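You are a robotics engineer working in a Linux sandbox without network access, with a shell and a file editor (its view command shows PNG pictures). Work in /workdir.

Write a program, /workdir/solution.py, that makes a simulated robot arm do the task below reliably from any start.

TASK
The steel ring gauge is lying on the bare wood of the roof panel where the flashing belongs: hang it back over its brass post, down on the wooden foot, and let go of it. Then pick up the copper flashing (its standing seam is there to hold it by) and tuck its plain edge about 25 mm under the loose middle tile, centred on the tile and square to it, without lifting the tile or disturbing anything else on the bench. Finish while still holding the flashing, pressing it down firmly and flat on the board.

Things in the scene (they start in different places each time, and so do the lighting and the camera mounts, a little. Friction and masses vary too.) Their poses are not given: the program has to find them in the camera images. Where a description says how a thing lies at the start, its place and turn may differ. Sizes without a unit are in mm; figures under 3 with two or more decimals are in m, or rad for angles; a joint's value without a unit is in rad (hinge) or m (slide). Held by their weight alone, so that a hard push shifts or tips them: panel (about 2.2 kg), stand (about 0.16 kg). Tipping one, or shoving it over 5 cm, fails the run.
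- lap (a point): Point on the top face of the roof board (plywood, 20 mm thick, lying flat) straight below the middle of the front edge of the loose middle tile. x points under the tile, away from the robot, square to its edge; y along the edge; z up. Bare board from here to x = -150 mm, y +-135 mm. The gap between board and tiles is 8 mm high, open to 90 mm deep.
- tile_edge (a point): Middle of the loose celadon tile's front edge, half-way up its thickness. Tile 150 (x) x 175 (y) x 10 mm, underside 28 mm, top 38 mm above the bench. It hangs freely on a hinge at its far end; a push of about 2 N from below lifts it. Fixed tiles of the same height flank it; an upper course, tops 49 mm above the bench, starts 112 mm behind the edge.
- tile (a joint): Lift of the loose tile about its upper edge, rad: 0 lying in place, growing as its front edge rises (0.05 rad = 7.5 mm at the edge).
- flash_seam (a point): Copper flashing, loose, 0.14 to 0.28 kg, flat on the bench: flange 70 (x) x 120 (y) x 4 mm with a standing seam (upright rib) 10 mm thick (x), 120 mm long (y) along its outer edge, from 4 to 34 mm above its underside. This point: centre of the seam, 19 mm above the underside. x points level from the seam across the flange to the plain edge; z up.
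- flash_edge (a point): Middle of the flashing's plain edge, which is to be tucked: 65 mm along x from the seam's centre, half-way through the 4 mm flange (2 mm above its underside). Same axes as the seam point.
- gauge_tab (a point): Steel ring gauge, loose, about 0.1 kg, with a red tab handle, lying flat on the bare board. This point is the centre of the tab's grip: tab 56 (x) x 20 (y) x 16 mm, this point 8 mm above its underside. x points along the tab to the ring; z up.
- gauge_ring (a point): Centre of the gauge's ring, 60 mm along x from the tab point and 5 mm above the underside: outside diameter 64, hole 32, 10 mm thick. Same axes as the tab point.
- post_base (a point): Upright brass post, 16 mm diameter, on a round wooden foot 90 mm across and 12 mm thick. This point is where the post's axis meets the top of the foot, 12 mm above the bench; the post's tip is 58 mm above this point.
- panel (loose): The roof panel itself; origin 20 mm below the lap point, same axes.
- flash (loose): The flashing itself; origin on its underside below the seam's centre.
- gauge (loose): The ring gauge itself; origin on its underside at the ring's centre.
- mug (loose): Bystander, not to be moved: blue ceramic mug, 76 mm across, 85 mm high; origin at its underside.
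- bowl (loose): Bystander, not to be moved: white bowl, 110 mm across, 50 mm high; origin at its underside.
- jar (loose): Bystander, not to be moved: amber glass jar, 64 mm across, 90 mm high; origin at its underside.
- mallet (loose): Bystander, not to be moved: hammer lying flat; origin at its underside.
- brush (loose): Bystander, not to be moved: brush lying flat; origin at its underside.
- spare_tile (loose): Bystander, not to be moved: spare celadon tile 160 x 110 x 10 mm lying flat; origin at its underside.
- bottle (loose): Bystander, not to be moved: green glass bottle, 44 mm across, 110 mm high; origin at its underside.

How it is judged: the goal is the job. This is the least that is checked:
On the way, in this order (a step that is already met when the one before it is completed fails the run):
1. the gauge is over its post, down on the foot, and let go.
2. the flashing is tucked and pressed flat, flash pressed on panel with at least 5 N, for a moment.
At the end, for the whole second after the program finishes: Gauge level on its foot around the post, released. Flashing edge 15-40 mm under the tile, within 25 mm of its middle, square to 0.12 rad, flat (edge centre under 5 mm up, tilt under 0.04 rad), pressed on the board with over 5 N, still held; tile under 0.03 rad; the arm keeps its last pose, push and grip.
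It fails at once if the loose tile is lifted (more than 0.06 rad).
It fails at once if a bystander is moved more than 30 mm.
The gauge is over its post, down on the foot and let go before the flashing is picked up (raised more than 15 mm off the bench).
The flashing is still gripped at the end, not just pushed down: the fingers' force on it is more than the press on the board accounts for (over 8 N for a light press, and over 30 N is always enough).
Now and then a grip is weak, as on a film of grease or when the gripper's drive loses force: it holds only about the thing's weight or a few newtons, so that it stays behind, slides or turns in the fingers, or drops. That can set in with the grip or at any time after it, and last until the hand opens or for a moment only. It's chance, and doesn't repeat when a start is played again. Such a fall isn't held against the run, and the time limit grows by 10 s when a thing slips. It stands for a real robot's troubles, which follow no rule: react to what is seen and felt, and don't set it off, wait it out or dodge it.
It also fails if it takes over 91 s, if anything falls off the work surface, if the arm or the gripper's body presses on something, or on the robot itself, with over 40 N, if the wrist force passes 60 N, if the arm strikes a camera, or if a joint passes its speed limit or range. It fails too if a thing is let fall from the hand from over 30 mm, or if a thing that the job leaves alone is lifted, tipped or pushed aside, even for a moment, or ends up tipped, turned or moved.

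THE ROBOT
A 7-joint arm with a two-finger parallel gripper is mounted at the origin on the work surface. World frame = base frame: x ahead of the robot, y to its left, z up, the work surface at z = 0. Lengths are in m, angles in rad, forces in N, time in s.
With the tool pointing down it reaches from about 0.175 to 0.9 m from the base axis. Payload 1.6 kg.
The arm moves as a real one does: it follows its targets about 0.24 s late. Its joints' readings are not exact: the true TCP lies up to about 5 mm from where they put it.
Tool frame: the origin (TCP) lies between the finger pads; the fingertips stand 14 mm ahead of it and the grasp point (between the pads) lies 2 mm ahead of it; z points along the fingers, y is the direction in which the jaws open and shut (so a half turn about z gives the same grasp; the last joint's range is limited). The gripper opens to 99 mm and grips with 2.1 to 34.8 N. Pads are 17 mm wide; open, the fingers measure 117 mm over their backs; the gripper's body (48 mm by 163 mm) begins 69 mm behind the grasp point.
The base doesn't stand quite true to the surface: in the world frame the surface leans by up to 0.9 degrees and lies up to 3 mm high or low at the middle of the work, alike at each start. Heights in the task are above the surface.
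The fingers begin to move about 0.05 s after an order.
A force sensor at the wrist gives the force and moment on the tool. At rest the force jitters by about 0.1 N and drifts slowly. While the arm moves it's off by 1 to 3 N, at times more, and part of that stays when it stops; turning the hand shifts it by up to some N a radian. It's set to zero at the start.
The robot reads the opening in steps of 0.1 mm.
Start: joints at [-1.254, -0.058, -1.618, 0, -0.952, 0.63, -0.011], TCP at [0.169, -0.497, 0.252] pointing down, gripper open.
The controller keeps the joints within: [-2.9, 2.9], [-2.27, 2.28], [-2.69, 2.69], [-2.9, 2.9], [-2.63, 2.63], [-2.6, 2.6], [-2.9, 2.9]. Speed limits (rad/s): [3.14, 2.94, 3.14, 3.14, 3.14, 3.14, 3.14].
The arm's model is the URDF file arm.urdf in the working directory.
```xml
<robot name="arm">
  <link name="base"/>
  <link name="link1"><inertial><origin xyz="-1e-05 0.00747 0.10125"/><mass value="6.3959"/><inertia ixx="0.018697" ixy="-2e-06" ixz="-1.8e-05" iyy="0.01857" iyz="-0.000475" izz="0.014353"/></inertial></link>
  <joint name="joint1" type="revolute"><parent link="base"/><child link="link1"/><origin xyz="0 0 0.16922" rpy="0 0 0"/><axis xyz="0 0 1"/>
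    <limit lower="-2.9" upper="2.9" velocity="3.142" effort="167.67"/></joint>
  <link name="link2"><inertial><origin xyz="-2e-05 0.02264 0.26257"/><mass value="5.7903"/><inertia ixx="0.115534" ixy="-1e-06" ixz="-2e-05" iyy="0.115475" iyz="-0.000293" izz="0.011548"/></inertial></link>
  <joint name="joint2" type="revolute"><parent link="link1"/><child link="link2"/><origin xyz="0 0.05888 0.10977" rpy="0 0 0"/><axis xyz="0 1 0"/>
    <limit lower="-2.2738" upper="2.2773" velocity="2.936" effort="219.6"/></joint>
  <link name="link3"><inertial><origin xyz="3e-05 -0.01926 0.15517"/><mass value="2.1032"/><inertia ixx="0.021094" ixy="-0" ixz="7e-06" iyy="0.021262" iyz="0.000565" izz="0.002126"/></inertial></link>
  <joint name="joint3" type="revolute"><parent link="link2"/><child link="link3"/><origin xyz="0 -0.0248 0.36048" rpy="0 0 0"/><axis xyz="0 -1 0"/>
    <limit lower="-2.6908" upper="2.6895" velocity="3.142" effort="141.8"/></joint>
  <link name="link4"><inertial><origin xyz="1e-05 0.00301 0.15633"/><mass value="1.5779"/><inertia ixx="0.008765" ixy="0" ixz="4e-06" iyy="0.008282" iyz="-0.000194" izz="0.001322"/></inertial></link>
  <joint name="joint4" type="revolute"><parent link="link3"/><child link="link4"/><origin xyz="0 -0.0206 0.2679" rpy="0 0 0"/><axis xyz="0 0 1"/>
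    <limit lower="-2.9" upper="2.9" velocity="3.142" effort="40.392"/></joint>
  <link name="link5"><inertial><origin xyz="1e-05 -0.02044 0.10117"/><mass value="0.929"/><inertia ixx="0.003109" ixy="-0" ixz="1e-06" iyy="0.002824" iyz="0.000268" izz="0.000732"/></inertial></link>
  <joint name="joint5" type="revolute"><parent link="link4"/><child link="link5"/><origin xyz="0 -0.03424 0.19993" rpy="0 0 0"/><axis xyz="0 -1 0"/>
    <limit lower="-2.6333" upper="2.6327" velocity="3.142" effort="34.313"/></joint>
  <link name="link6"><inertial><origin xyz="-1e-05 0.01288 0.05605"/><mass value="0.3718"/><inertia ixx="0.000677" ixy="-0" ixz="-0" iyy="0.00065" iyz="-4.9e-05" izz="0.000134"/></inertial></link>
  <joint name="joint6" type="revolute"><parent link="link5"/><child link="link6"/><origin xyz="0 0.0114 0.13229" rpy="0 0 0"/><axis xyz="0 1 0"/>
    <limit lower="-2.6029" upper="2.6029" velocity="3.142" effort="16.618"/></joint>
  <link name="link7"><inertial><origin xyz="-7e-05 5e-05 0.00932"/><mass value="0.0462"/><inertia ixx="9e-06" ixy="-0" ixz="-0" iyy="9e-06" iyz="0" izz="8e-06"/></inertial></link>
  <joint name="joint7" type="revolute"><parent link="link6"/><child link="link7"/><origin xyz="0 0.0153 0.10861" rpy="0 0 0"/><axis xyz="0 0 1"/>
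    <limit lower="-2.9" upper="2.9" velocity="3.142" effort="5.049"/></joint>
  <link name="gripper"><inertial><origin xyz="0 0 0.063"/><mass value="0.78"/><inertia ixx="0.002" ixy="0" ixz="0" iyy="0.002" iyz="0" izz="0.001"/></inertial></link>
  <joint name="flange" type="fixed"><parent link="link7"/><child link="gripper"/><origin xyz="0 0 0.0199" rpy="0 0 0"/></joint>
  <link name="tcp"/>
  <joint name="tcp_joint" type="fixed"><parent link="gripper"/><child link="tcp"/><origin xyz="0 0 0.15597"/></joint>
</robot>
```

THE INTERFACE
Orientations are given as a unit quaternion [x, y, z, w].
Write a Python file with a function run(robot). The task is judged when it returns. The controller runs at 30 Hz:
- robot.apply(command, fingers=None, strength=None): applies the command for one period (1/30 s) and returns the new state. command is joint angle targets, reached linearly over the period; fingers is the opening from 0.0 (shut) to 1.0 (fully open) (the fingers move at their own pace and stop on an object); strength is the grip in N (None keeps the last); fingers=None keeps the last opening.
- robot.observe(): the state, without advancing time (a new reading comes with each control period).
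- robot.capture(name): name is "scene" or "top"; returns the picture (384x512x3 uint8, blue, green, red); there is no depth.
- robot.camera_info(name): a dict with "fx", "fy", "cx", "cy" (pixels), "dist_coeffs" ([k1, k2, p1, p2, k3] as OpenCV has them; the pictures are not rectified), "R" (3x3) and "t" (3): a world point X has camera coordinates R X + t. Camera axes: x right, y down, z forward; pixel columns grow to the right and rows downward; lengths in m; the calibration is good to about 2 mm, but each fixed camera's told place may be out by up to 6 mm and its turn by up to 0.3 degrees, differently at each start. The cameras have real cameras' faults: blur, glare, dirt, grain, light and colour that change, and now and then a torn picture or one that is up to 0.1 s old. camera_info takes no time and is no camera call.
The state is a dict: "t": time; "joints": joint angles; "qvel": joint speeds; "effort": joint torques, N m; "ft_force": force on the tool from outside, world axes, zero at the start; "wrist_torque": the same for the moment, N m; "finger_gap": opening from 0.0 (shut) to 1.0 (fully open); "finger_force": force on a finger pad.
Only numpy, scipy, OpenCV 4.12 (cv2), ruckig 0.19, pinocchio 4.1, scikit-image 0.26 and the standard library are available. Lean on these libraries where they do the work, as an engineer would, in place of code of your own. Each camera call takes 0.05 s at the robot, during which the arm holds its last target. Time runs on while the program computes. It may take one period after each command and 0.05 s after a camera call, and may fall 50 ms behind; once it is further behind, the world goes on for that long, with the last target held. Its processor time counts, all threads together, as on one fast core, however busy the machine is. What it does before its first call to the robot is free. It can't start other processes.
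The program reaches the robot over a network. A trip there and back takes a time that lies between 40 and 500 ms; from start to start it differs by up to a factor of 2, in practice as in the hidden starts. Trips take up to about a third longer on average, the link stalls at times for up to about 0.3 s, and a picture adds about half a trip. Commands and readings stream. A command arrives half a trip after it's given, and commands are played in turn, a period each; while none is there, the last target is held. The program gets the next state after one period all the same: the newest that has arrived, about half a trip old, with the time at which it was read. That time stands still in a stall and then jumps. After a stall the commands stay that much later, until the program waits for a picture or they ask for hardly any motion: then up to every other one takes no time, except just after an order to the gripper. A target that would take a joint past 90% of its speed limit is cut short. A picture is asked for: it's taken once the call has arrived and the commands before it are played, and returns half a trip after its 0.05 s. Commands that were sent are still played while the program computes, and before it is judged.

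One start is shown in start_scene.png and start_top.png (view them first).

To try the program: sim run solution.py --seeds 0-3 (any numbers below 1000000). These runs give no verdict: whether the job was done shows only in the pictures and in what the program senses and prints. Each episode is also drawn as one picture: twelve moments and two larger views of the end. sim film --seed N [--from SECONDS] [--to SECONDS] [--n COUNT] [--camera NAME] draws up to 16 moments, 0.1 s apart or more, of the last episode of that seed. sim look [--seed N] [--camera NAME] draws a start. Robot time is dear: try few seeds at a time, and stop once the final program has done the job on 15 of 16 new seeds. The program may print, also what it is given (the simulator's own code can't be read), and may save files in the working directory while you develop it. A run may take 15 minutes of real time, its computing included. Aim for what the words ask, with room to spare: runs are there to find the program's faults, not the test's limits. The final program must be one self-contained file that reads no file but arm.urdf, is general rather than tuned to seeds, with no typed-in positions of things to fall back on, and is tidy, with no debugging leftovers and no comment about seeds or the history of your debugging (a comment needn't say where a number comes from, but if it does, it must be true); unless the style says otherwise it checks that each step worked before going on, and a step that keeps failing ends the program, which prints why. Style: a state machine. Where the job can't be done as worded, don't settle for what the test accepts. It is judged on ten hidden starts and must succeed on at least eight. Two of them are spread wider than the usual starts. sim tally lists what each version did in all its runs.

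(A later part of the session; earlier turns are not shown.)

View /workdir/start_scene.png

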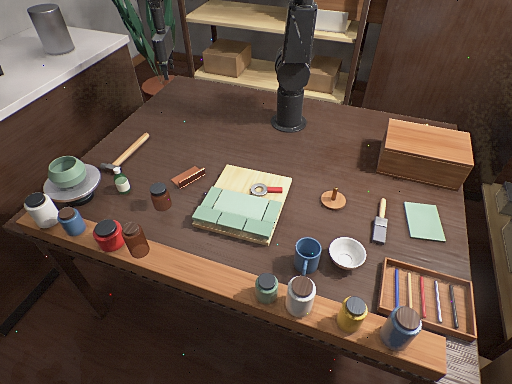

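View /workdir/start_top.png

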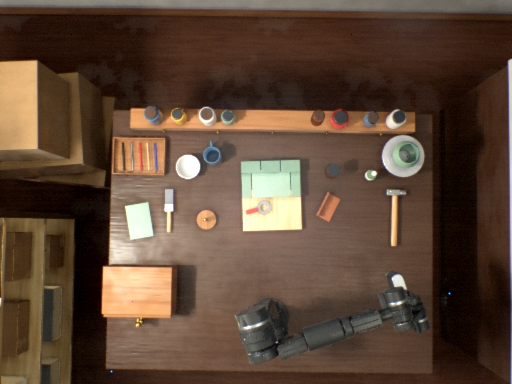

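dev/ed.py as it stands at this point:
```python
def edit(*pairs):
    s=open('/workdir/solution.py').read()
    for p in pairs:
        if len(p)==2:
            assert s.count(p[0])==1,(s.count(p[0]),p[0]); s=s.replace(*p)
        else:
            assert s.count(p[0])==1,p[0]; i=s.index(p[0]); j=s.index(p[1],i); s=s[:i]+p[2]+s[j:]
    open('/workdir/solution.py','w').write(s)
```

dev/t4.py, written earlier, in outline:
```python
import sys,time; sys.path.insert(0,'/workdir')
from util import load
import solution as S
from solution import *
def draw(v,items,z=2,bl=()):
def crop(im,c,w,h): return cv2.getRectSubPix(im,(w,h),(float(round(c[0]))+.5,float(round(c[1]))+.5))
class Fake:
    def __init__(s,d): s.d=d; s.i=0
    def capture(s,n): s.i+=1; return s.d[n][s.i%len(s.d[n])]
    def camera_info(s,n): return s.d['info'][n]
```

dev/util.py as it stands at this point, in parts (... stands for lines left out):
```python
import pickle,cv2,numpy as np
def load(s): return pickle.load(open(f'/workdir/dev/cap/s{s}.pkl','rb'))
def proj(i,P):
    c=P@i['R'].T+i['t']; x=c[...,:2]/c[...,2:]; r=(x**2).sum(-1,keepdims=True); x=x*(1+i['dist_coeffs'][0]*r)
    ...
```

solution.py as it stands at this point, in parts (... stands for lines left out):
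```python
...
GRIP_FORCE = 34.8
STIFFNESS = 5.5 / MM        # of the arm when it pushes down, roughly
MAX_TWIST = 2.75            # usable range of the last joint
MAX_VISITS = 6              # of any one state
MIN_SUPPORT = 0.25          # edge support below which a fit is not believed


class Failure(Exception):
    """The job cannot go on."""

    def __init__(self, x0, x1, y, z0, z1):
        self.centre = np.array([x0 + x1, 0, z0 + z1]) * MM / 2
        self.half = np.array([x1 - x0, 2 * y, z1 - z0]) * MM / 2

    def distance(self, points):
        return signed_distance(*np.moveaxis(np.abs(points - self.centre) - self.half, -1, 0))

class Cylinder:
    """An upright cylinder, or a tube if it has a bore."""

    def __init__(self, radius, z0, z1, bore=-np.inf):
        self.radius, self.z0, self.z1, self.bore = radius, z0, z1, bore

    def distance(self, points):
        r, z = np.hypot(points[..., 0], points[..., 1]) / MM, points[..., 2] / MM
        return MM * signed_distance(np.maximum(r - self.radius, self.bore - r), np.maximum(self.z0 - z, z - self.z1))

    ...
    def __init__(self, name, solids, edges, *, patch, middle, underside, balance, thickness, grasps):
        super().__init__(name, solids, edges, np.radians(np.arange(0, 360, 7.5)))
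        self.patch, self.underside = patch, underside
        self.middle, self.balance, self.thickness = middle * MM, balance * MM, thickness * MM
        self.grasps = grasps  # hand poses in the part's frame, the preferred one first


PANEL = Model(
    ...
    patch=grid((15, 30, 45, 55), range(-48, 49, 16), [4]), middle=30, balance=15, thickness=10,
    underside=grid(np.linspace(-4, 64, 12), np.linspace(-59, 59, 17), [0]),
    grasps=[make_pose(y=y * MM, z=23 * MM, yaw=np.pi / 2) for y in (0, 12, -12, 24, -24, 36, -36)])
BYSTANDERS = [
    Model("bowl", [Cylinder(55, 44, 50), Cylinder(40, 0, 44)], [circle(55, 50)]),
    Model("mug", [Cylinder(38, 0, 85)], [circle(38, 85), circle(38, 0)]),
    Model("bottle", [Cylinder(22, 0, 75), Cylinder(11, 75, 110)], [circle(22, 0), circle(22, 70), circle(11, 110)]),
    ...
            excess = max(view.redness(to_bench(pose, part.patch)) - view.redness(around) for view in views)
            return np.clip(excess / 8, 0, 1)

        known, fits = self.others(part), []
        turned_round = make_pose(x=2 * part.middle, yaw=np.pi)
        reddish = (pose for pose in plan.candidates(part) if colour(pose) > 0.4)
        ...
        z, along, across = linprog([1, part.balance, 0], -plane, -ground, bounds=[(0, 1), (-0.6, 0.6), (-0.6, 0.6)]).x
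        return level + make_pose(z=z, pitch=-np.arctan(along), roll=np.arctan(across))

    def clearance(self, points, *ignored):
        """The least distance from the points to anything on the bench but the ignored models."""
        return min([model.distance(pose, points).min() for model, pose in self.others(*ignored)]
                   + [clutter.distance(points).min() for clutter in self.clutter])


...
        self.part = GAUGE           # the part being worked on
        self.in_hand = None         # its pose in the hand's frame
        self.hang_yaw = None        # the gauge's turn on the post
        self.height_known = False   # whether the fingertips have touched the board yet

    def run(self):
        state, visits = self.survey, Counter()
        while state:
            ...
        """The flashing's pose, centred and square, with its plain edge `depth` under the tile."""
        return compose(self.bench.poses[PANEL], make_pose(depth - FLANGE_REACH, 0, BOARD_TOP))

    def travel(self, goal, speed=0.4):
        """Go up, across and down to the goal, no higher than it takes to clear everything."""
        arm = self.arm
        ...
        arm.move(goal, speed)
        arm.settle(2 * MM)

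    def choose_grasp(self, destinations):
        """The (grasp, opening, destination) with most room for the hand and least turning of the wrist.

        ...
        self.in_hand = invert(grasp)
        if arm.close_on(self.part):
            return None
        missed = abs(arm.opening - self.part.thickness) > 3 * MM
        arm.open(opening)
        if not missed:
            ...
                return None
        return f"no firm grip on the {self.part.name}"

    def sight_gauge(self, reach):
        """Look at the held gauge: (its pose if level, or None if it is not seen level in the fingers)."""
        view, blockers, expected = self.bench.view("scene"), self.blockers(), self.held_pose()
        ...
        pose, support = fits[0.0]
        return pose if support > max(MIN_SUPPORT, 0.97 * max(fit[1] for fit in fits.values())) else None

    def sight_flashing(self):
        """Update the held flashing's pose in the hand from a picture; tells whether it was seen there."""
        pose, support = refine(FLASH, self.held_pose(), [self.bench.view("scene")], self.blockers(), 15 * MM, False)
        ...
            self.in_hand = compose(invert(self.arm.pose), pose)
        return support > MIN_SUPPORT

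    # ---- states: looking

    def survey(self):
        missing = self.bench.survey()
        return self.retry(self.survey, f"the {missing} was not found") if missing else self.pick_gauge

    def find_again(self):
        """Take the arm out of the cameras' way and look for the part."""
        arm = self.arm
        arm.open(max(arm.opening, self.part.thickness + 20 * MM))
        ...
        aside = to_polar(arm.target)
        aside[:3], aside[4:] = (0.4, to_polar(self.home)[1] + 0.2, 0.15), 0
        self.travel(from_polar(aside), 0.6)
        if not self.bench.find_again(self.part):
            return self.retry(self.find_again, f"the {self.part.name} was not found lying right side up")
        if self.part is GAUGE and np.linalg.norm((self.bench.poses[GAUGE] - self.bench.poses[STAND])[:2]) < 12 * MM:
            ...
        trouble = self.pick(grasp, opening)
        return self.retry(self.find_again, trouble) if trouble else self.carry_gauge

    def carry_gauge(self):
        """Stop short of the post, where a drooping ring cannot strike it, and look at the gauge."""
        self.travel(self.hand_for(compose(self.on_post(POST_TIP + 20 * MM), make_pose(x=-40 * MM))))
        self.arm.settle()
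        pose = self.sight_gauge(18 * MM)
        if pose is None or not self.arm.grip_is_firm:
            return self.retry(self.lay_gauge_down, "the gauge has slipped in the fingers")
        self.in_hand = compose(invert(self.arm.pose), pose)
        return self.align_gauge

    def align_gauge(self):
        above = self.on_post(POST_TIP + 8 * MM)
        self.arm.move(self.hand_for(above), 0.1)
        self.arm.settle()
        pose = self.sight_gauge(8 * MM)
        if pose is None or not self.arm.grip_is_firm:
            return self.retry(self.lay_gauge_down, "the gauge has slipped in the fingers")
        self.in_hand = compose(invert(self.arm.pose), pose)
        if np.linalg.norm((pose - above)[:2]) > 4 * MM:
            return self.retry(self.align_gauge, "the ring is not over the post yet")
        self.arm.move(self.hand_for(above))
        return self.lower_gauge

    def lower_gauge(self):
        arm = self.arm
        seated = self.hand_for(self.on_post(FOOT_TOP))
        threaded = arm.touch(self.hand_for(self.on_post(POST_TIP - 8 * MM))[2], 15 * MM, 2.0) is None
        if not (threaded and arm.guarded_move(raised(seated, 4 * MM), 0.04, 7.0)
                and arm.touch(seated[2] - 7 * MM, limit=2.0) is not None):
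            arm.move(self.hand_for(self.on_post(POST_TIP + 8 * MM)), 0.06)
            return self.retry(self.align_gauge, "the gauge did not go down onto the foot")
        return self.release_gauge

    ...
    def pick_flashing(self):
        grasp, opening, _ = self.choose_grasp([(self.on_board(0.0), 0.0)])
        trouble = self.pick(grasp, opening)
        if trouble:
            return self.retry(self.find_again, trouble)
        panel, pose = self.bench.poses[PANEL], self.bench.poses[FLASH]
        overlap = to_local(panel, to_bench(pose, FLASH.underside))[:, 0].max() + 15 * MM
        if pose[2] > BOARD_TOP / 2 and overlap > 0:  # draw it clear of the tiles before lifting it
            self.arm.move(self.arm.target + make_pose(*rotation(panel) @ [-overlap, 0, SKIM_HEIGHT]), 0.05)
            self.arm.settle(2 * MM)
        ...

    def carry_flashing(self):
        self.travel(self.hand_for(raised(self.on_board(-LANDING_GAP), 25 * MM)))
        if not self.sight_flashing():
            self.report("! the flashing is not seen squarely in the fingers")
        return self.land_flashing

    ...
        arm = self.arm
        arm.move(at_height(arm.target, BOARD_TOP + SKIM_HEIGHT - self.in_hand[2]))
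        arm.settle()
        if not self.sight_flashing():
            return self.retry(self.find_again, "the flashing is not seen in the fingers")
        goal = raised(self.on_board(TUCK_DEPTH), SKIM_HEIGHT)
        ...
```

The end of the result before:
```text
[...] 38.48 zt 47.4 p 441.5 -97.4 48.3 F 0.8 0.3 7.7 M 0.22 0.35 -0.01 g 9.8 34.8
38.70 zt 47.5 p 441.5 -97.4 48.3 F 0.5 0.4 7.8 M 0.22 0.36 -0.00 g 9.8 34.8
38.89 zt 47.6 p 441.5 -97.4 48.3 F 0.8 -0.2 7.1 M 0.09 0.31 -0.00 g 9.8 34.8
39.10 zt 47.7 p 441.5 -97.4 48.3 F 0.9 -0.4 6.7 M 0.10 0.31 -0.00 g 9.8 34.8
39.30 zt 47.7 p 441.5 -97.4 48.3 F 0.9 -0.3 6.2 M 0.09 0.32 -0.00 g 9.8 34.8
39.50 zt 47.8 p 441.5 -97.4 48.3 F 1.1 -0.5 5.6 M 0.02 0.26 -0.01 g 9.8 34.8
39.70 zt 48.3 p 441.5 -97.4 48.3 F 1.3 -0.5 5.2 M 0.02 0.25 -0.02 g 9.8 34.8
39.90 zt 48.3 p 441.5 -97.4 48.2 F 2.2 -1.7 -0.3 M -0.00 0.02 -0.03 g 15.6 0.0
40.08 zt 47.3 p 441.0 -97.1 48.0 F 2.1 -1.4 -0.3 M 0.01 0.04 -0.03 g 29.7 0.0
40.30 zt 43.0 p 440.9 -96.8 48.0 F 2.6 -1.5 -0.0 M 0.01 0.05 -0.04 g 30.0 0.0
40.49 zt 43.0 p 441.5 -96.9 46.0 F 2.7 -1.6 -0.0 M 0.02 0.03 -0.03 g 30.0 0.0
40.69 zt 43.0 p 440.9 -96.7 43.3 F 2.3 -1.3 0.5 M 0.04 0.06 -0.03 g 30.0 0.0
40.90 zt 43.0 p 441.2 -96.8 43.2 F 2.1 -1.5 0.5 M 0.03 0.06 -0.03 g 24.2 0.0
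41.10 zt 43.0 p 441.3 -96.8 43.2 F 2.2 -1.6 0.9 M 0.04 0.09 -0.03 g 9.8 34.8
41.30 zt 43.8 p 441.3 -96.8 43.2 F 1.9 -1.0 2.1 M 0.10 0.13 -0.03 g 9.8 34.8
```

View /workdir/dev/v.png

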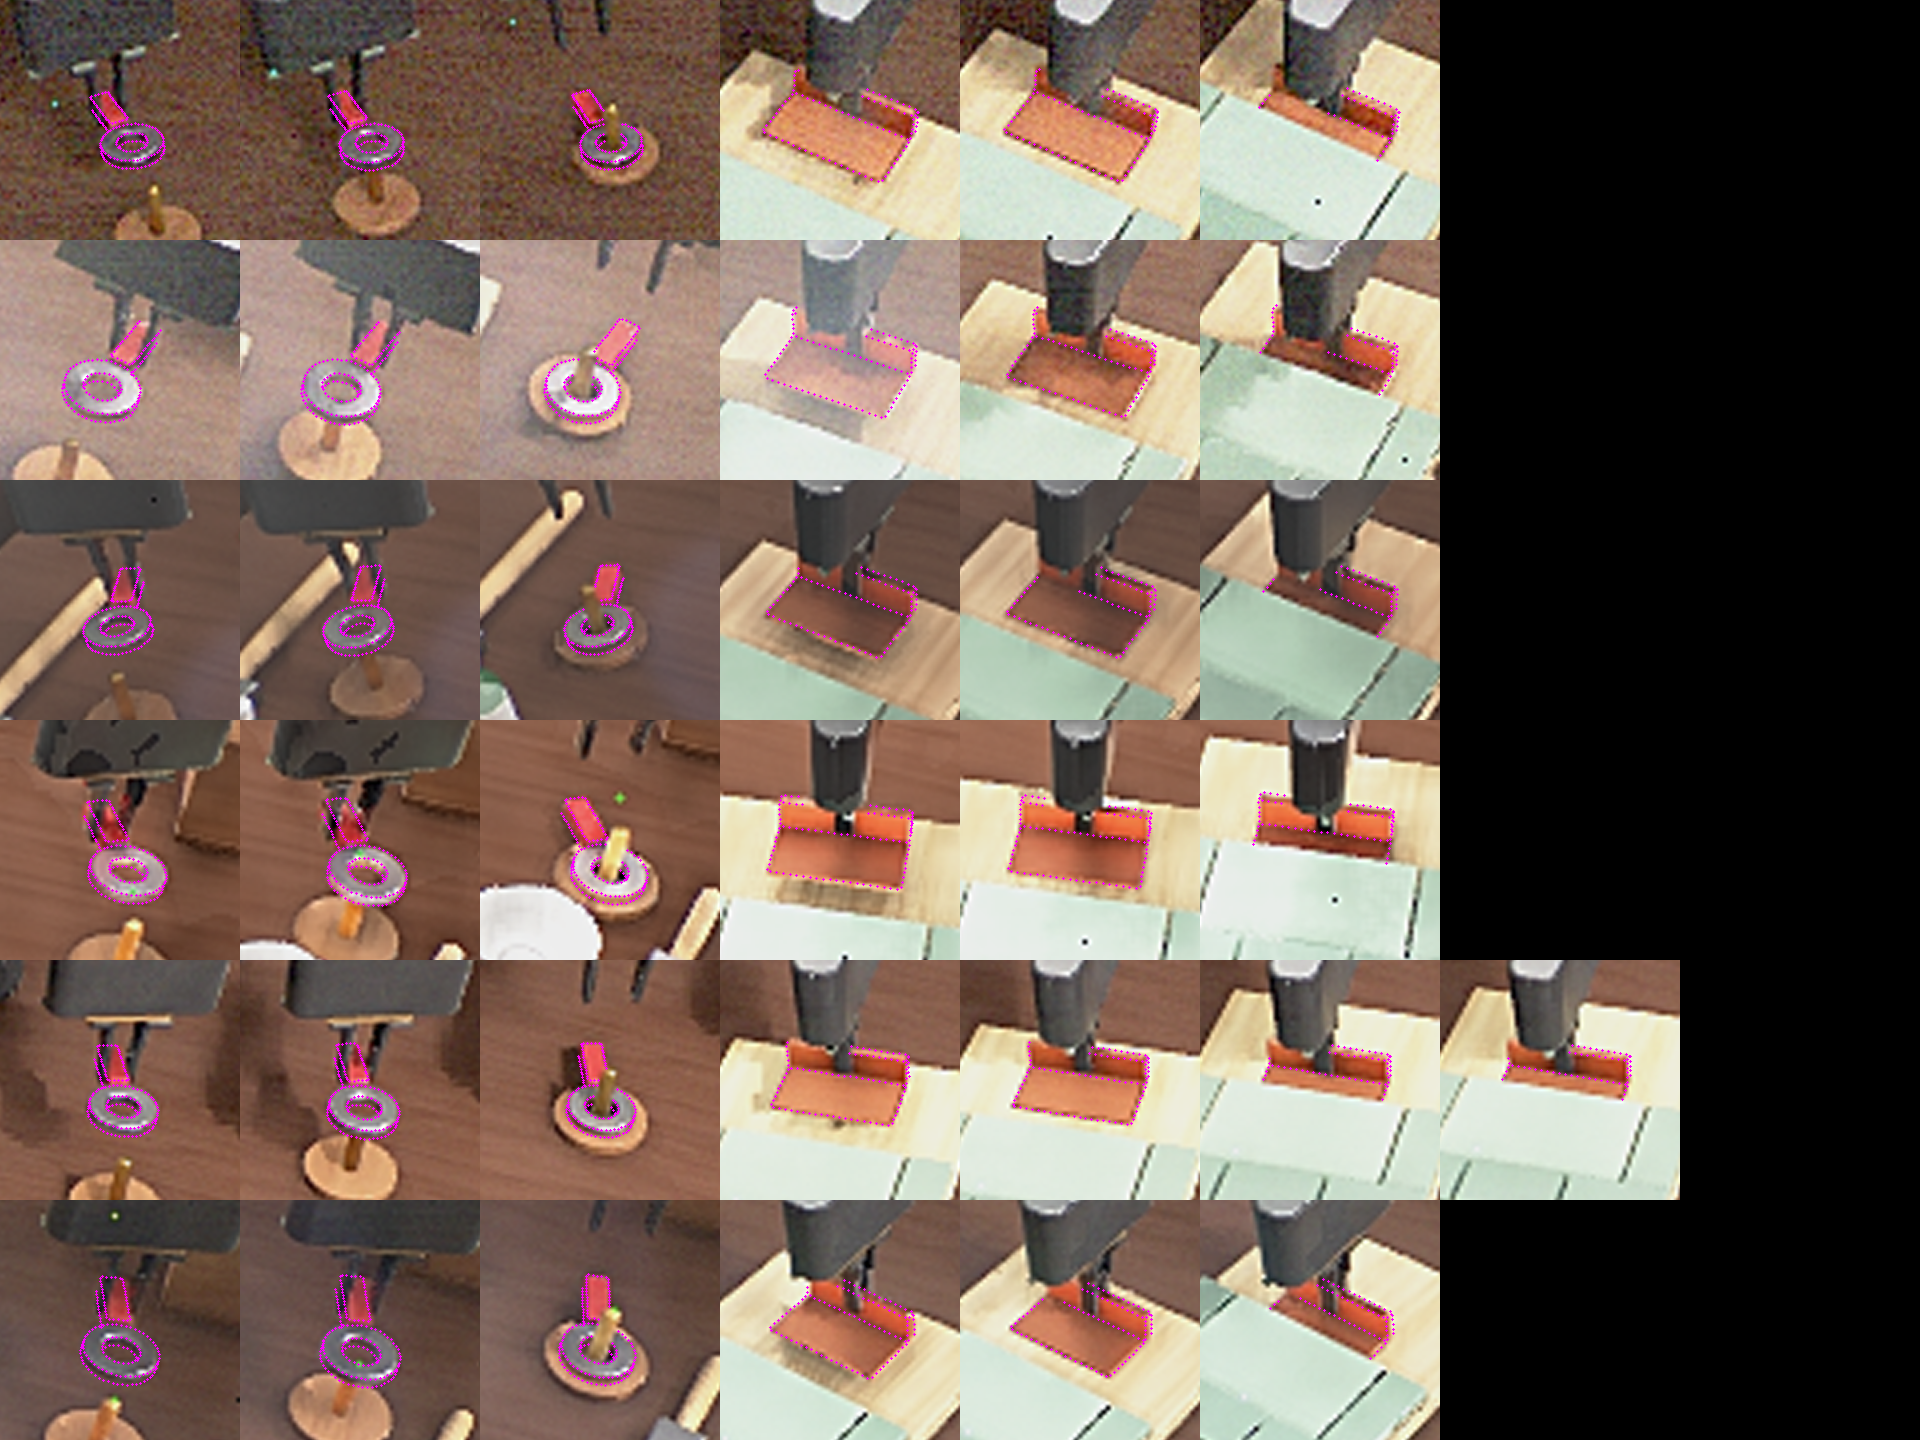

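```bash
cd /workdir/dev; python3 - <<'E'
from ed import edit
edit(
('''        self.middle, self.balance, self.thickness = middle * MM, balance * MM, thickness * MM
''','''        self.middle, self.balance, self.thickness = middle * MM, balance * MM, thickness * MM
        self.turned_round = make_pose(x=2 * self.middle, yaw=np.pi)
'''),
('        known, fits = self.others(part), []','    def clearance','''        def fit(guess, floors):
            pose, _ = refine(part, self.at_rest(part, guess, floors), views, known, rounds=2)
            pose = self.at_rest(part, pose, floors)
            poses, supports = zip(*(refine(part, pose, [view], known, reach=2.5 * MM, rounds=2) for view in views))
            pose = np.average(poses, axis=0, weights=np.square(supports) + 1e-6)
            return pose, np.mean(supports) * (0.5 + 0.5 * colour(pose))

        known, fits = self.others(part), []
        reddish = (pose for pose in plan.candidates(part) if colour(pose) > 0.4)
        for candidate in itertools.islice(reddish, 5):
            for guess in (candidate, compose(candidate, part.turned_round)):
                fits.append(fit(guess, FLOORS))
                if self.ground(part, guess, TILE_FLOORS).any():  # it may lie on the tiles or under them
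                    fits.append(fit(guess, FLOORS + TILE_FLOORS))
        self.keep_best(part, fits)

    def ground(self, part, pose, floors):
        """Height of the highest floor below each point of the part's underside."""
        height = np.zeros(len(part.underside))
        for model, solid in floors:
            if model in self.poses:
                points = to_local(self.poses[model], to_bench(pose, part.underside))
                points[:, 2] = solid.top - 4 * MM
                height = np.maximum(height, solid.top * (solid.distance(points) < -2 * MM))
        return height

    def at_rest(self, part, pose, floors):
        """The pose with the height and tilt at which the part's centre of mass lies lowest on the floors."""
        level = make_pose(*pose[:2], yaw=pose[3])
        ground = self.ground(part, level, floors)
        if np.ptp(ground) == 0:
            return raised(level, ground[0])
        plane = np.column_stack([np.ones(len(ground)), part.underside[:, :2]])
        z, along, across = linprog([1, part.balance, 0], -plane, -ground, bounds=[(0, 1), (-0.6, 0.6), (-0.6, 0.6)]).x
        return level + make_pose(z=z, pitch=-np.arctan(along), roll=np.arctan(across))

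'''),
('''        self.half = np.array([x1 - x0, 2 * y, z1 - z0]) * MM / 2
''','''        self.half = np.array([x1 - x0, 2 * y, z1 - z0]) * MM / 2
        self.top = z1 * MM
'''),
('''radius, z0, z1, bore

''','''radius, z0, z1, bore
        self.top = z1 * MM

'''),
('''BYSTANDERS = [
''','''FLOORS = [(STAND, STAND.solids[0]), (PANEL, PANEL.solids[0])]  # what a part may lie on, besides the bench
TILE_FLOORS = [(PANEL, solid) for solid in PANEL.solids[1:]]
BYSTANDERS = [
'''),
('    def travel(self','    def choose_grasp','''    def safe_height(self, waypoints):
        """The least height at which the hand and its load pass along the waypoints clear of everything."""
        arm = self.arm
        points, ignored = hand_points(arm.opening), ()
        if arm.load:
            points, ignored = np.vstack([points, to_bench(self.in_hand, self.part.underside[::2])]), (self.part,)
        corners = [to_polar(at_height(pose, 0)) for pose in (arm.target, *waypoints)]
        route = np.vstack([np.linspace(a, b, 30 // len(waypoints)) for a, b in zip(corners, corners[1:])])
        swept = np.vstack([to_bench(from_polar(polar), points) for polar in route])
        height = max(min(arm.target[2], 0.12), waypoints[-1][2])
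        while height < 0.25 and self.bench.clearance(swept + [0, 0, height], *ignored) < 18 * MM:
            height += 15 * MM
        return height

    def travel(self, goal, speed=0.4):
        """Go up, across and down to the goal. A load is drawn in towards the base first if that keeps it lower."""
        arm, routes = self.arm, [[goal]]
        drawn_in = to_polar(arm.target)
        if arm.load and drawn_in[0] > to_polar(goal)[0]:
            drawn_in[0] = to_polar(goal)[0]
            routes.append([from_polar(drawn_in), goal])
        height, route = min(((self.safe_height(route), route) for route in routes), key=lambda option: option[0])
        if height > arm.target[2] + MM:
            arm.move(at_height(arm.target, height))
        for pose in route:
            arm.move(at_height(pose, height), speed)
        if height > goal[2] + MM:
            arm.settle(5 * MM)
            arm.move(goal, speed)
        arm.settle(2 * MM)

    def step_aside(self):
        """Take the hand up and out of both cameras' way."""
        arm = self.arm
        arm.move(at_height(arm.target, max(arm.target[2], 0.12)))
        self.travel(from_polar([0.4, to_polar(self.home)[1], 0.15, twist(arm.target), 0, 0]), 0.6)

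'''),
('    def sight_gauge','    def sight_flashing','''    def measure_droop(self):
        """How far both cameras show the gauge to have swung down between the fingers, or None if unseen."""
        views, blockers, expected = [self.bench.view("top"), self.bench.view("scene")], self.blockers(), self.held_pose()
        pivot = make_pose(x=invert(self.in_hand)[0], z=9 * MM)
        fits = []
        for droop in (-0.3, -0.2, -0.1, 0.0, 0.1, 0.17, 0.24, 0.32, 0.45, 0.6, 0.8):
            guess = compose(expected, pivot, make_pose(pitch=droop), invert(pivot))
            pose, support = refine(GAUGE, guess, views, blockers, 15 * MM, may_turn=False)
            fits.append((support - 0.1 * min(abs(droop), 0.2), pose))
        support, pose = max(fits, key=lambda fit: fit[0])
        if support < 0.7 * MIN_SUPPORT:  # the arm hides part of the gauge from the top camera
            return None
        in_hand = compose(invert(self.arm.pose), pose)
        if abs(in_hand[4]) < MAX_DROOP:
            self.in_hand = in_hand
        return abs(in_hand[4])

'''),
('    def sight_flashing','    # ---- states: looking','''    def sight(self, reach):
        """Update the held part's pose in the hand from the scene camera; tells whether it was seen there."""
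        view = self.bench.view("scene")
        pose, support = refine(self.part, self.held_pose(), [view], self.blockers(), reach, may_turn=False)
        if support > MIN_SUPPORT:
            self.in_hand = compose(invert(self.arm.pose), pose)
        return support > MIN_SUPPORT

'''),
('''        return self.retry(self.survey, f"the {missing} was not found") if missing else self.pick_gauge
''','''        if missing:
            self.step_aside()
            return self.retry(self.survey, f"the {missing} was not found")
        return self.pick_gauge
'''),
('''        """Take the arm out of the cameras' way and look for the part."""''','        if not self.bench.find_again','''        self.arm.open(max(self.arm.opening, self.part.thickness + 20 * MM))
        self.step_aside()
'''),
('''                   + [clutter.distance(points).min() for clutter in self.clutter])''','''                   + [clutter.distance(points).min() for clutter in self.clutter], default=0.0)'''),
('    def carry_gauge','    def lower_gauge','''    def carry_gauge(self):
        """Stop short of the post, where a drooping ring cannot strike it, and look at the gauge."""
        self.travel(self.hand_for(compose(self.on_post(POST_TIP + 32 * MM), make_pose(x=-40 * MM))))
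        self.arm.settle()
        droop = self.measure_droop()
        if droop is None or droop > MAX_DROOP or not self.arm.grip_is_firm:
            return self.retry(self.lay_gauge_down, "the gauge has slipped in the fingers")
        return self.align_gauge

    def align_gauge(self):
        above = self.on_post(POST_TIP + 10 * MM)
        self.arm.move(self.hand_for(above), 0.1)
        self.arm.settle()
        if not (self.sight(12 * MM) and self.arm.grip_is_firm):
            return self.retry(self.lay_gauge_down, "the gauge has slipped in the fingers")
        if np.linalg.norm((self.held_pose() - above)[:2]) > 6 * MM:
            return self.retry(self.carry_gauge, "the ring is not where it was in the hand")
        self.arm.move(self.hand_for(above))
        return self.lower_gauge

'''),
('''POST_TIP + 8 * MM)), 0.06)
            return self.retry(self.align_gauge,''','''POST_TIP + 32 * MM)), 0.06)
            return self.retry(self.carry_gauge,'''),
('''        if not self.sight_flashing():
            self.report''','''        if not self.sight(18 * MM):
            self.report'''),
('self.sight_flashing()','self.sight(15 * MM)'),
('MAX_VISITS = 6 ','MAX_DROOP = 0.4             # of the gauge in the fingers, that tilting the hand may make up for\nMAX_VISITS = 6 '),
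('''        if trouble:
            return self.retry(self.find_again, trouble)
        panel''','''        if trouble == EMPTY_GRIP and not self.tried_other_edge:
            self.tried_other_edge = True
            self.bench.poses[FLASH] = compose(self.bench.poses[FLASH], FLASH.turned_round)
            return self.retry(self.pick_flashing, "no seam here: trying the flashing's other edge")
        if trouble:
            return self.retry(self.find_again, trouble)
        panel'''),
('if pose[2] > BOARD_TOP / 2 and overlap > 0:','if abs(pose[2] - BOARD_TOP) < 4 * MM and overlap > 0:'),
('        missed = abs(arm','    def measure_droop','''        width = arm.opening
        arm.open(opening)
        if width < self.part.thickness / 2:
            return EMPTY_GRIP
        self.report("! the grip is not firm")
        return None if arm.close_on(self.part) else f"no firm grip on the {self.part.name}"

'''),
('''is not believed
''','''is not believed
EMPTY_GRIP = "the fingers closed on nothing"
'''),
('''touched the board yet
''','''touched the board yet
        self.tried_other_edge = False
'''),
)
E
cd ..; for s in $(seq 100 199); do for c in scene top; do f=$(sim look --seed $s --camera $c | awk '{print $2}'); mv $f dev/look/${c}_$s.png; done; done
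cd dev; cat > mk.py <<'E'
from util import *
sift=cv2.SIFT_create(contrastThreshold=.02); refs={'top':[],'scene':[]}
def feat(im):
    g=cv2.createCLAHE(2,(4,4)).apply(cv2.GaussianBlur(cv2.cvtColor(im,cv2.COLOR_BGR2GRAY),(0,0),.7)); k,d=sift.detectAndCompute(g,None); return np.array([x.pt for x in k]),d
for s in (3,8,9,10,13,14):
    D=load(s)
    for n in refs:
        i=D['info'][n]; u,d=feat(np.mean(D[n],0).astype('u1')); r=np.c_[(u-[i['cx'],i['cy']])/i['fx'],np.ones(len(u))]@i['R']; e=-i['R'].T@i['t']
        P=e+r*((.06-e[2])/r[:,2:]); ok=(abs(P[:,1])<.8)&(P[:,0]>-.25)&(P[:,0]<1.05)&((P[:,0]<.28)|(P[:,0]>.84)|((P[:,0]>.68)&(abs(P[:,1])>.52)))
        refs[n].append((P[ok],d[ok]))
for s in range(100,200):
    o={'info':{}}
    for n in refs:
        im=cv2.imread(f'look/{n}_{s}.png'); u,d=feat(im); A=[];B=[]
        for P,dr in refs[n]:
            for m,m2 in cv2.BFMatcher().knnMatch(dr,d,2):
                if m.distance<.8*m2.distance: A.append(P[m.queryIdx]);B.append(u[m.trainIdx])
        i=dict(D['info'][n]); K=np.array([[i['fx'],0,i['cx']],[0,i['fy'],i['cy']],[0,0,1]]); A=np.array(A);B=np.array(B)
        from scipy.optimize import least_squares
        e0=-i['R'].T@i['t'];R0=i['R']
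        def cam(x): R=cv2.Rodrigues(x[:3])[0]@R0; return dict(i,R=R,t=-R@(e0+x[3:]))
        ok=np.linalg.norm(proj(i,A)-B,axis=1)<30;A=A[ok];B=B[ok]
        x=np.zeros(6)
        for l in('soft_l1','cauchy'): x=least_squares(lambda x:np.r_[(proj(cam(x),A)-B).ravel(),np.tile(x[3:]*30,20)],x,loss=l).x
        o['info'][n]=cam(x); o[n]=[im]
    pickle.dump(o,open(f'cap/s{s}.pkl','wb'))
E
python3 mk.py; cat > t6.py <<'E'
from t4 import *
import io,contextlib,multiprocessing as mp
def one(s):
    f=io.StringIO()
    with contextlib.redirect_stdout(f): b=Bench(Fake(load(s))); r=b.survey()
    T=np.zeros((100,200,3),'u1')
    if FLASH in b.poses:
        T=np.hstack([cv2.resize(crop(draw(v,[(FLASH,b.poses[FLASH])]),v.project(to_bench(b.poses[FLASH],[.03,0,.01]))*2,180,180),(100,100),interpolation=cv2.INTER_AREA) for v in (b.view('top'),b.view('scene'))])
    cv2.putText(T,str(s),(0,12),0,.4,(255,255,255))
    return s,r,f.getvalue(),T,{m.name:p for m,p in b.poses.items()}
R=mp.Pool(4).map(one,range(100,200))
import re,pickle
for s,r,o,T,P in R:
    v=re.findall(r'(\w+) ([\d.-]+)/([\d.-]+)',o)
    if r or any(float(a)<.3 or float(a)-float(b)<.07 for n,a,b in v): print(s,r,o)
for n in R[0][4]:
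    A=np.array([x[4][n] for x in R if n in x[4]]); print(n,len(A),A.min(0),A.max(0))
cv2.imwrite('v.png',np.vstack([np.hstack([x[3] for x in R[i:i+10]]) for i in range(0,100,10)]))
E
OMP_NUM_THREADS=1 python3 t6.py
```

View /workdir/dev/v.png

```text
110 None  bowl 0.73/0.23 mug 0.57/0.31 stan 0.57/0.16 bott 0.43/0.21 jar 0.45/0.16 gaug 0.44/0.24 flas 0.32/0.30 stan 0.53/0.00
115 None  bowl 0.73/0.21 mug 0.53/0.29 stan 0.59/0.25 bott 0.46/0.24 jar 0.22/0.22 gaug 0.53/0.26 flas 0.56/0.38 stan 0.61/0.00
118 None  bowl 0.63/0.22 mug 0.49/0.32 stan 0.59/0.20 bott 0.41/0.25 jar 0.48/0.20 gaug 0.39/0.22 flas 0.31/0.26 stan 0.60/0.00
121 None  bowl 0.72/0.21 mug 0.48/0.24 stan 0.53/0.25 bott 0.48/0.21 jar 0.29/0.16 gaug 0.49/0.22 flas 0.49/0.35 stan 0.56/0.00
122 None  bowl 0.72/0.19 mug 0.47/0.28 stan 0.51/0.17 bott 0.42/0.23 jar 0.28/0.25 gaug 0.49/0.31 flas 0.56/0.40 stan 0.44/0.00
123 None  bowl 0.74/0.24 mug 0.43/0.29 stan 0.51/0.20 bott 0.43/0.19 jar 0.21/0.13 gaug 0.35/0.18 flas 0.32/0.31 stan 0.44/0.00
127 None  bowl 0.77/0.25 mug 0.48/0.28 stan 0.51/0.18 bott 0.47/0.18 jar 0.29/0.15 gaug 0.51/0.21 flas 0.28/0.26 stan 0.46/0.00
128 None  bowl 0.69/0.21 mug 0.37/0.32 stan 0.49/0.16 bott 0.37/0.21 jar 0.18/0.16 gaug 0.43/0.18 flas 0.36/0.33 stan 0.32/0.00
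130 None  bowl 0.73/0.19 mug 0.49/0.30 stan 0.51/0.18 bott 0.43/0.23 jar 0.31/0.21 gaug 0.43/0.18 flas 0.38/0.36 stan 0.40/0.00
131 None  bowl 0.74/0.26 mug 0.61/0.32 stan 0.66/0.19 bott 0.50/0.22 jar 0.27/0.22 gaug 0.55/0.28 flas 0.52/0.40 stan 0.65/0.00
132 None  bowl 0.78/0.23 mug 0.50/0.34 stan 0.58/0.21 bott 0.50/0.21 jar 0.33/0.17 gaug 0.53/0.23 flas 0.47/0.42 stan 0.49/0.00
133 None  bowl 0.71/0.20 mug 0.40/0.29 stan 0.55/0.19 bott 0.43/0.21 jar 0.28/0.25 gaug 0.55/0.22 flas 0.49/0.40 stan 0.54/0.00
137 None  bowl 0.78/0.18 mug 0.52/0.33 stan 0.61/0.19 bott 0.46/0.19 jar 0.31/0.13 gaug 0.50/0.22 flas 0.37/0.36 stan 0.58/0.00
141 None  bowl 0.75/0.19 mug 0.57/0.26 stan 0.52/0.17 bott 0.44/0.22 jar 0.42/0.19 gaug 0.56/0.24 flas 0.50/0.44 stan 0.53/0.00
144 None  bowl 0.74/0.21 mug 0.51/0.22 stan 0.51/0.20 bott 0.44/0.22 jar 0.24/0.14 gaug 0.56/0.25 flas 0.40/0.33 stan 0.60/0.00
145 None  bowl 0.75/0.20 mug 0.58/0.30 stan 0.57/0.20 bott 0.44/0.26 jar 0.25/0.18 gaug 0.58/0.23 flas 0.52/0.36 stan 0.58/0.00
146 None  bowl 0.64/0.21 mug 0.48/0.30 stan 0.55/0.20 bott 0.40/0.24 jar 0.40/0.17 gaug 0.39/0.21 flas 0.42/0.38 stan 0.50/0.00
152 None  bowl 0.74/0.19 mug 0.56/0.33 stan 0.59/0.17 bott 0.44/0.21 jar 0.28/0.15 gaug 0.45/0.26 flas 0.51/0.40 stan 0.59/0.00
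153 None  bowl 0.77/0.26 mug 0.58/0.29 stan 0.56/0.18 bott 0.47/0.21 jar 0.45/0.16 gaug 0.59/0.23 flas 0.46/0.41 stan 0.55/0.00
156 None  bowl 0.76/0.23 mug 0.46/0.24 stan 0.43/0.17 bott 0.42/0.25 jar 0.21/0.21 gaug 0.52/0.23 flas 0.46/0.37 stan 0.34/0.00
160 None  bowl 0.73/0.22 mug 0.37/0.30 stan 0.57/0.18 bott 0.40/0.26 jar 0.25/0.19 gaug 0.49/0.22 flas 0.41/0.30 stan 0.52/0.00
164 None  bowl 0.73/0.27 mug 0.54/0.26 stan 0.56/0.19 bott 0.49/0.22 jar 0.42/0.25 gaug 0.54/0.23 flas 0.38/0.32 stan 0.56/0.00
165 None  bowl 0.71/0.18 mug 0.41/0.28 stan 0.54/0.17 bott 0.46/0.16 jar 0.25/0.24 gaug 0.49/0.18 flas 0.51/0.38 stan 0.54/0.00
169 None  bowl 0.74/0.28 mug 0.43/0.27 stan 0.49/0.21 bott 0.44/0.18 jar 0.28/0.17 gaug 0.52/0.23 flas 0.38/0.36 stan 0.44/0.00
174 None  bowl 0.74/0.18 mug 0.45/0.31 stan 0.63/0.19 bott 0.44/0.22 jar 0.33/0.29 gaug 0.50/0.19 flas 0.55/0.45 stan 0.58/0.00
175 None  bowl 0.75/0.28 mug 0.58/0.33 stan 0.59/0.22 bott 0.43/0.22 jar 0.28/0.17 gaug 0.51/0.22 flas 0.48/0.41 stan 0.55/0.00
177 None  bowl 0.66/0.18 mug 0.49/0.30 stan 0.54/0.21 bott 0.45/0.20 jar 0.27/0.15 gaug 0.48/0.17 flas 0.42/0.28 stan 0.59/0.00
183 None  bowl 0.71/0.23 mug 0.36/0.29 stan 0.51/0.16 bott 0.38/0.17 jar 0.24/0.19 gaug 0.46/0.20 flas 0.42/0.35 stan 0.41/0.00
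184 None  bowl 0.75/0.19 mug 0.53/0.26 stan 0.43/0.16 bott 0.47/0.18 jar 0.20/0.19 gaug 0.51/0.29 flas 0.45/0.32 stan 0.36/0.00
187 None  bowl 0.76/0.25 mug 0.48/0.24 stan 0.51/0.18 bott 0.43/0.17 jar 0.28/0.15 gaug 0.49/0.23 flas 0.44/0.34 stan 0.50/0.00
188 None  bowl 0.75/0.27 mug 0.62/0.30 stan 0.57/0.16 bott 0.50/0.27 jar 0.48/0.23 gaug 0.58/0.26 flas 0.47/0.40 stan 0.57/0.00
193 None  bowl 0.73/0.18 mug 0.51/0.31 stan 0.58/0.18 bott 0.49/0.20 jar 0.26/0.23 gaug 0.50/0.25 flas 0.50/0.40 stan 0.58/0.00
194 stand  bowl 0.64/0.19 mug 0.26/0.19 stan 0.15/0.14 bott 0.41/0.18 jar 0.17/0.11 gaug 0.39/0.13 flas 0.32/0.24
198 None  bowl 0.64/0.22 mug 0.43/0.27 stan 0.51/0.16 bott 0.40/0.20 jar 0.26/0.21 gaug 0.50/0.20 flas 0.38/0.33 stan 0.59/0.00
panel 100 [ 0.484 -0.146  0.    -0.296  0.     0.   ] [0.625 0.127 0.    0.295 0.    0.   ]
bowl 100 [0.563 0.258 0.    0.    0.    0.   ] [0.765 0.42  0.    0.    0.    0.   ]
mug 100 [ 0.529 -0.366  0.     0.     0.     0.   ] [0.761 0.306 0.    0.    0.    0.   ]
stand 99 [ 0.336 -0.478  0.     0.     0.     0.   ] [0.65  0.474 0.    0.    0.    0.   ]
bottle 100 [ 0.615 -0.46   0.     0.     0.     0.   ] [ 0.718 -0.359  0.     0.     0.     0.   ]
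jar 90 [ 0.557 -0.38   0.     0.     0.     0.   ] [0.79  0.259 0.    0.    0.    0.   ]
gauge 100 [ 0.41  -0.203  0.02   0.033  0.     0.   ] [0.579 0.162 0.02  6.185 0.    0.   ]
flashing 100 [ 0.341 -0.446  0.    -3.031  0.     0.   ] [0.708 0.751 0.019 6.152 0.286 0.   ]
```

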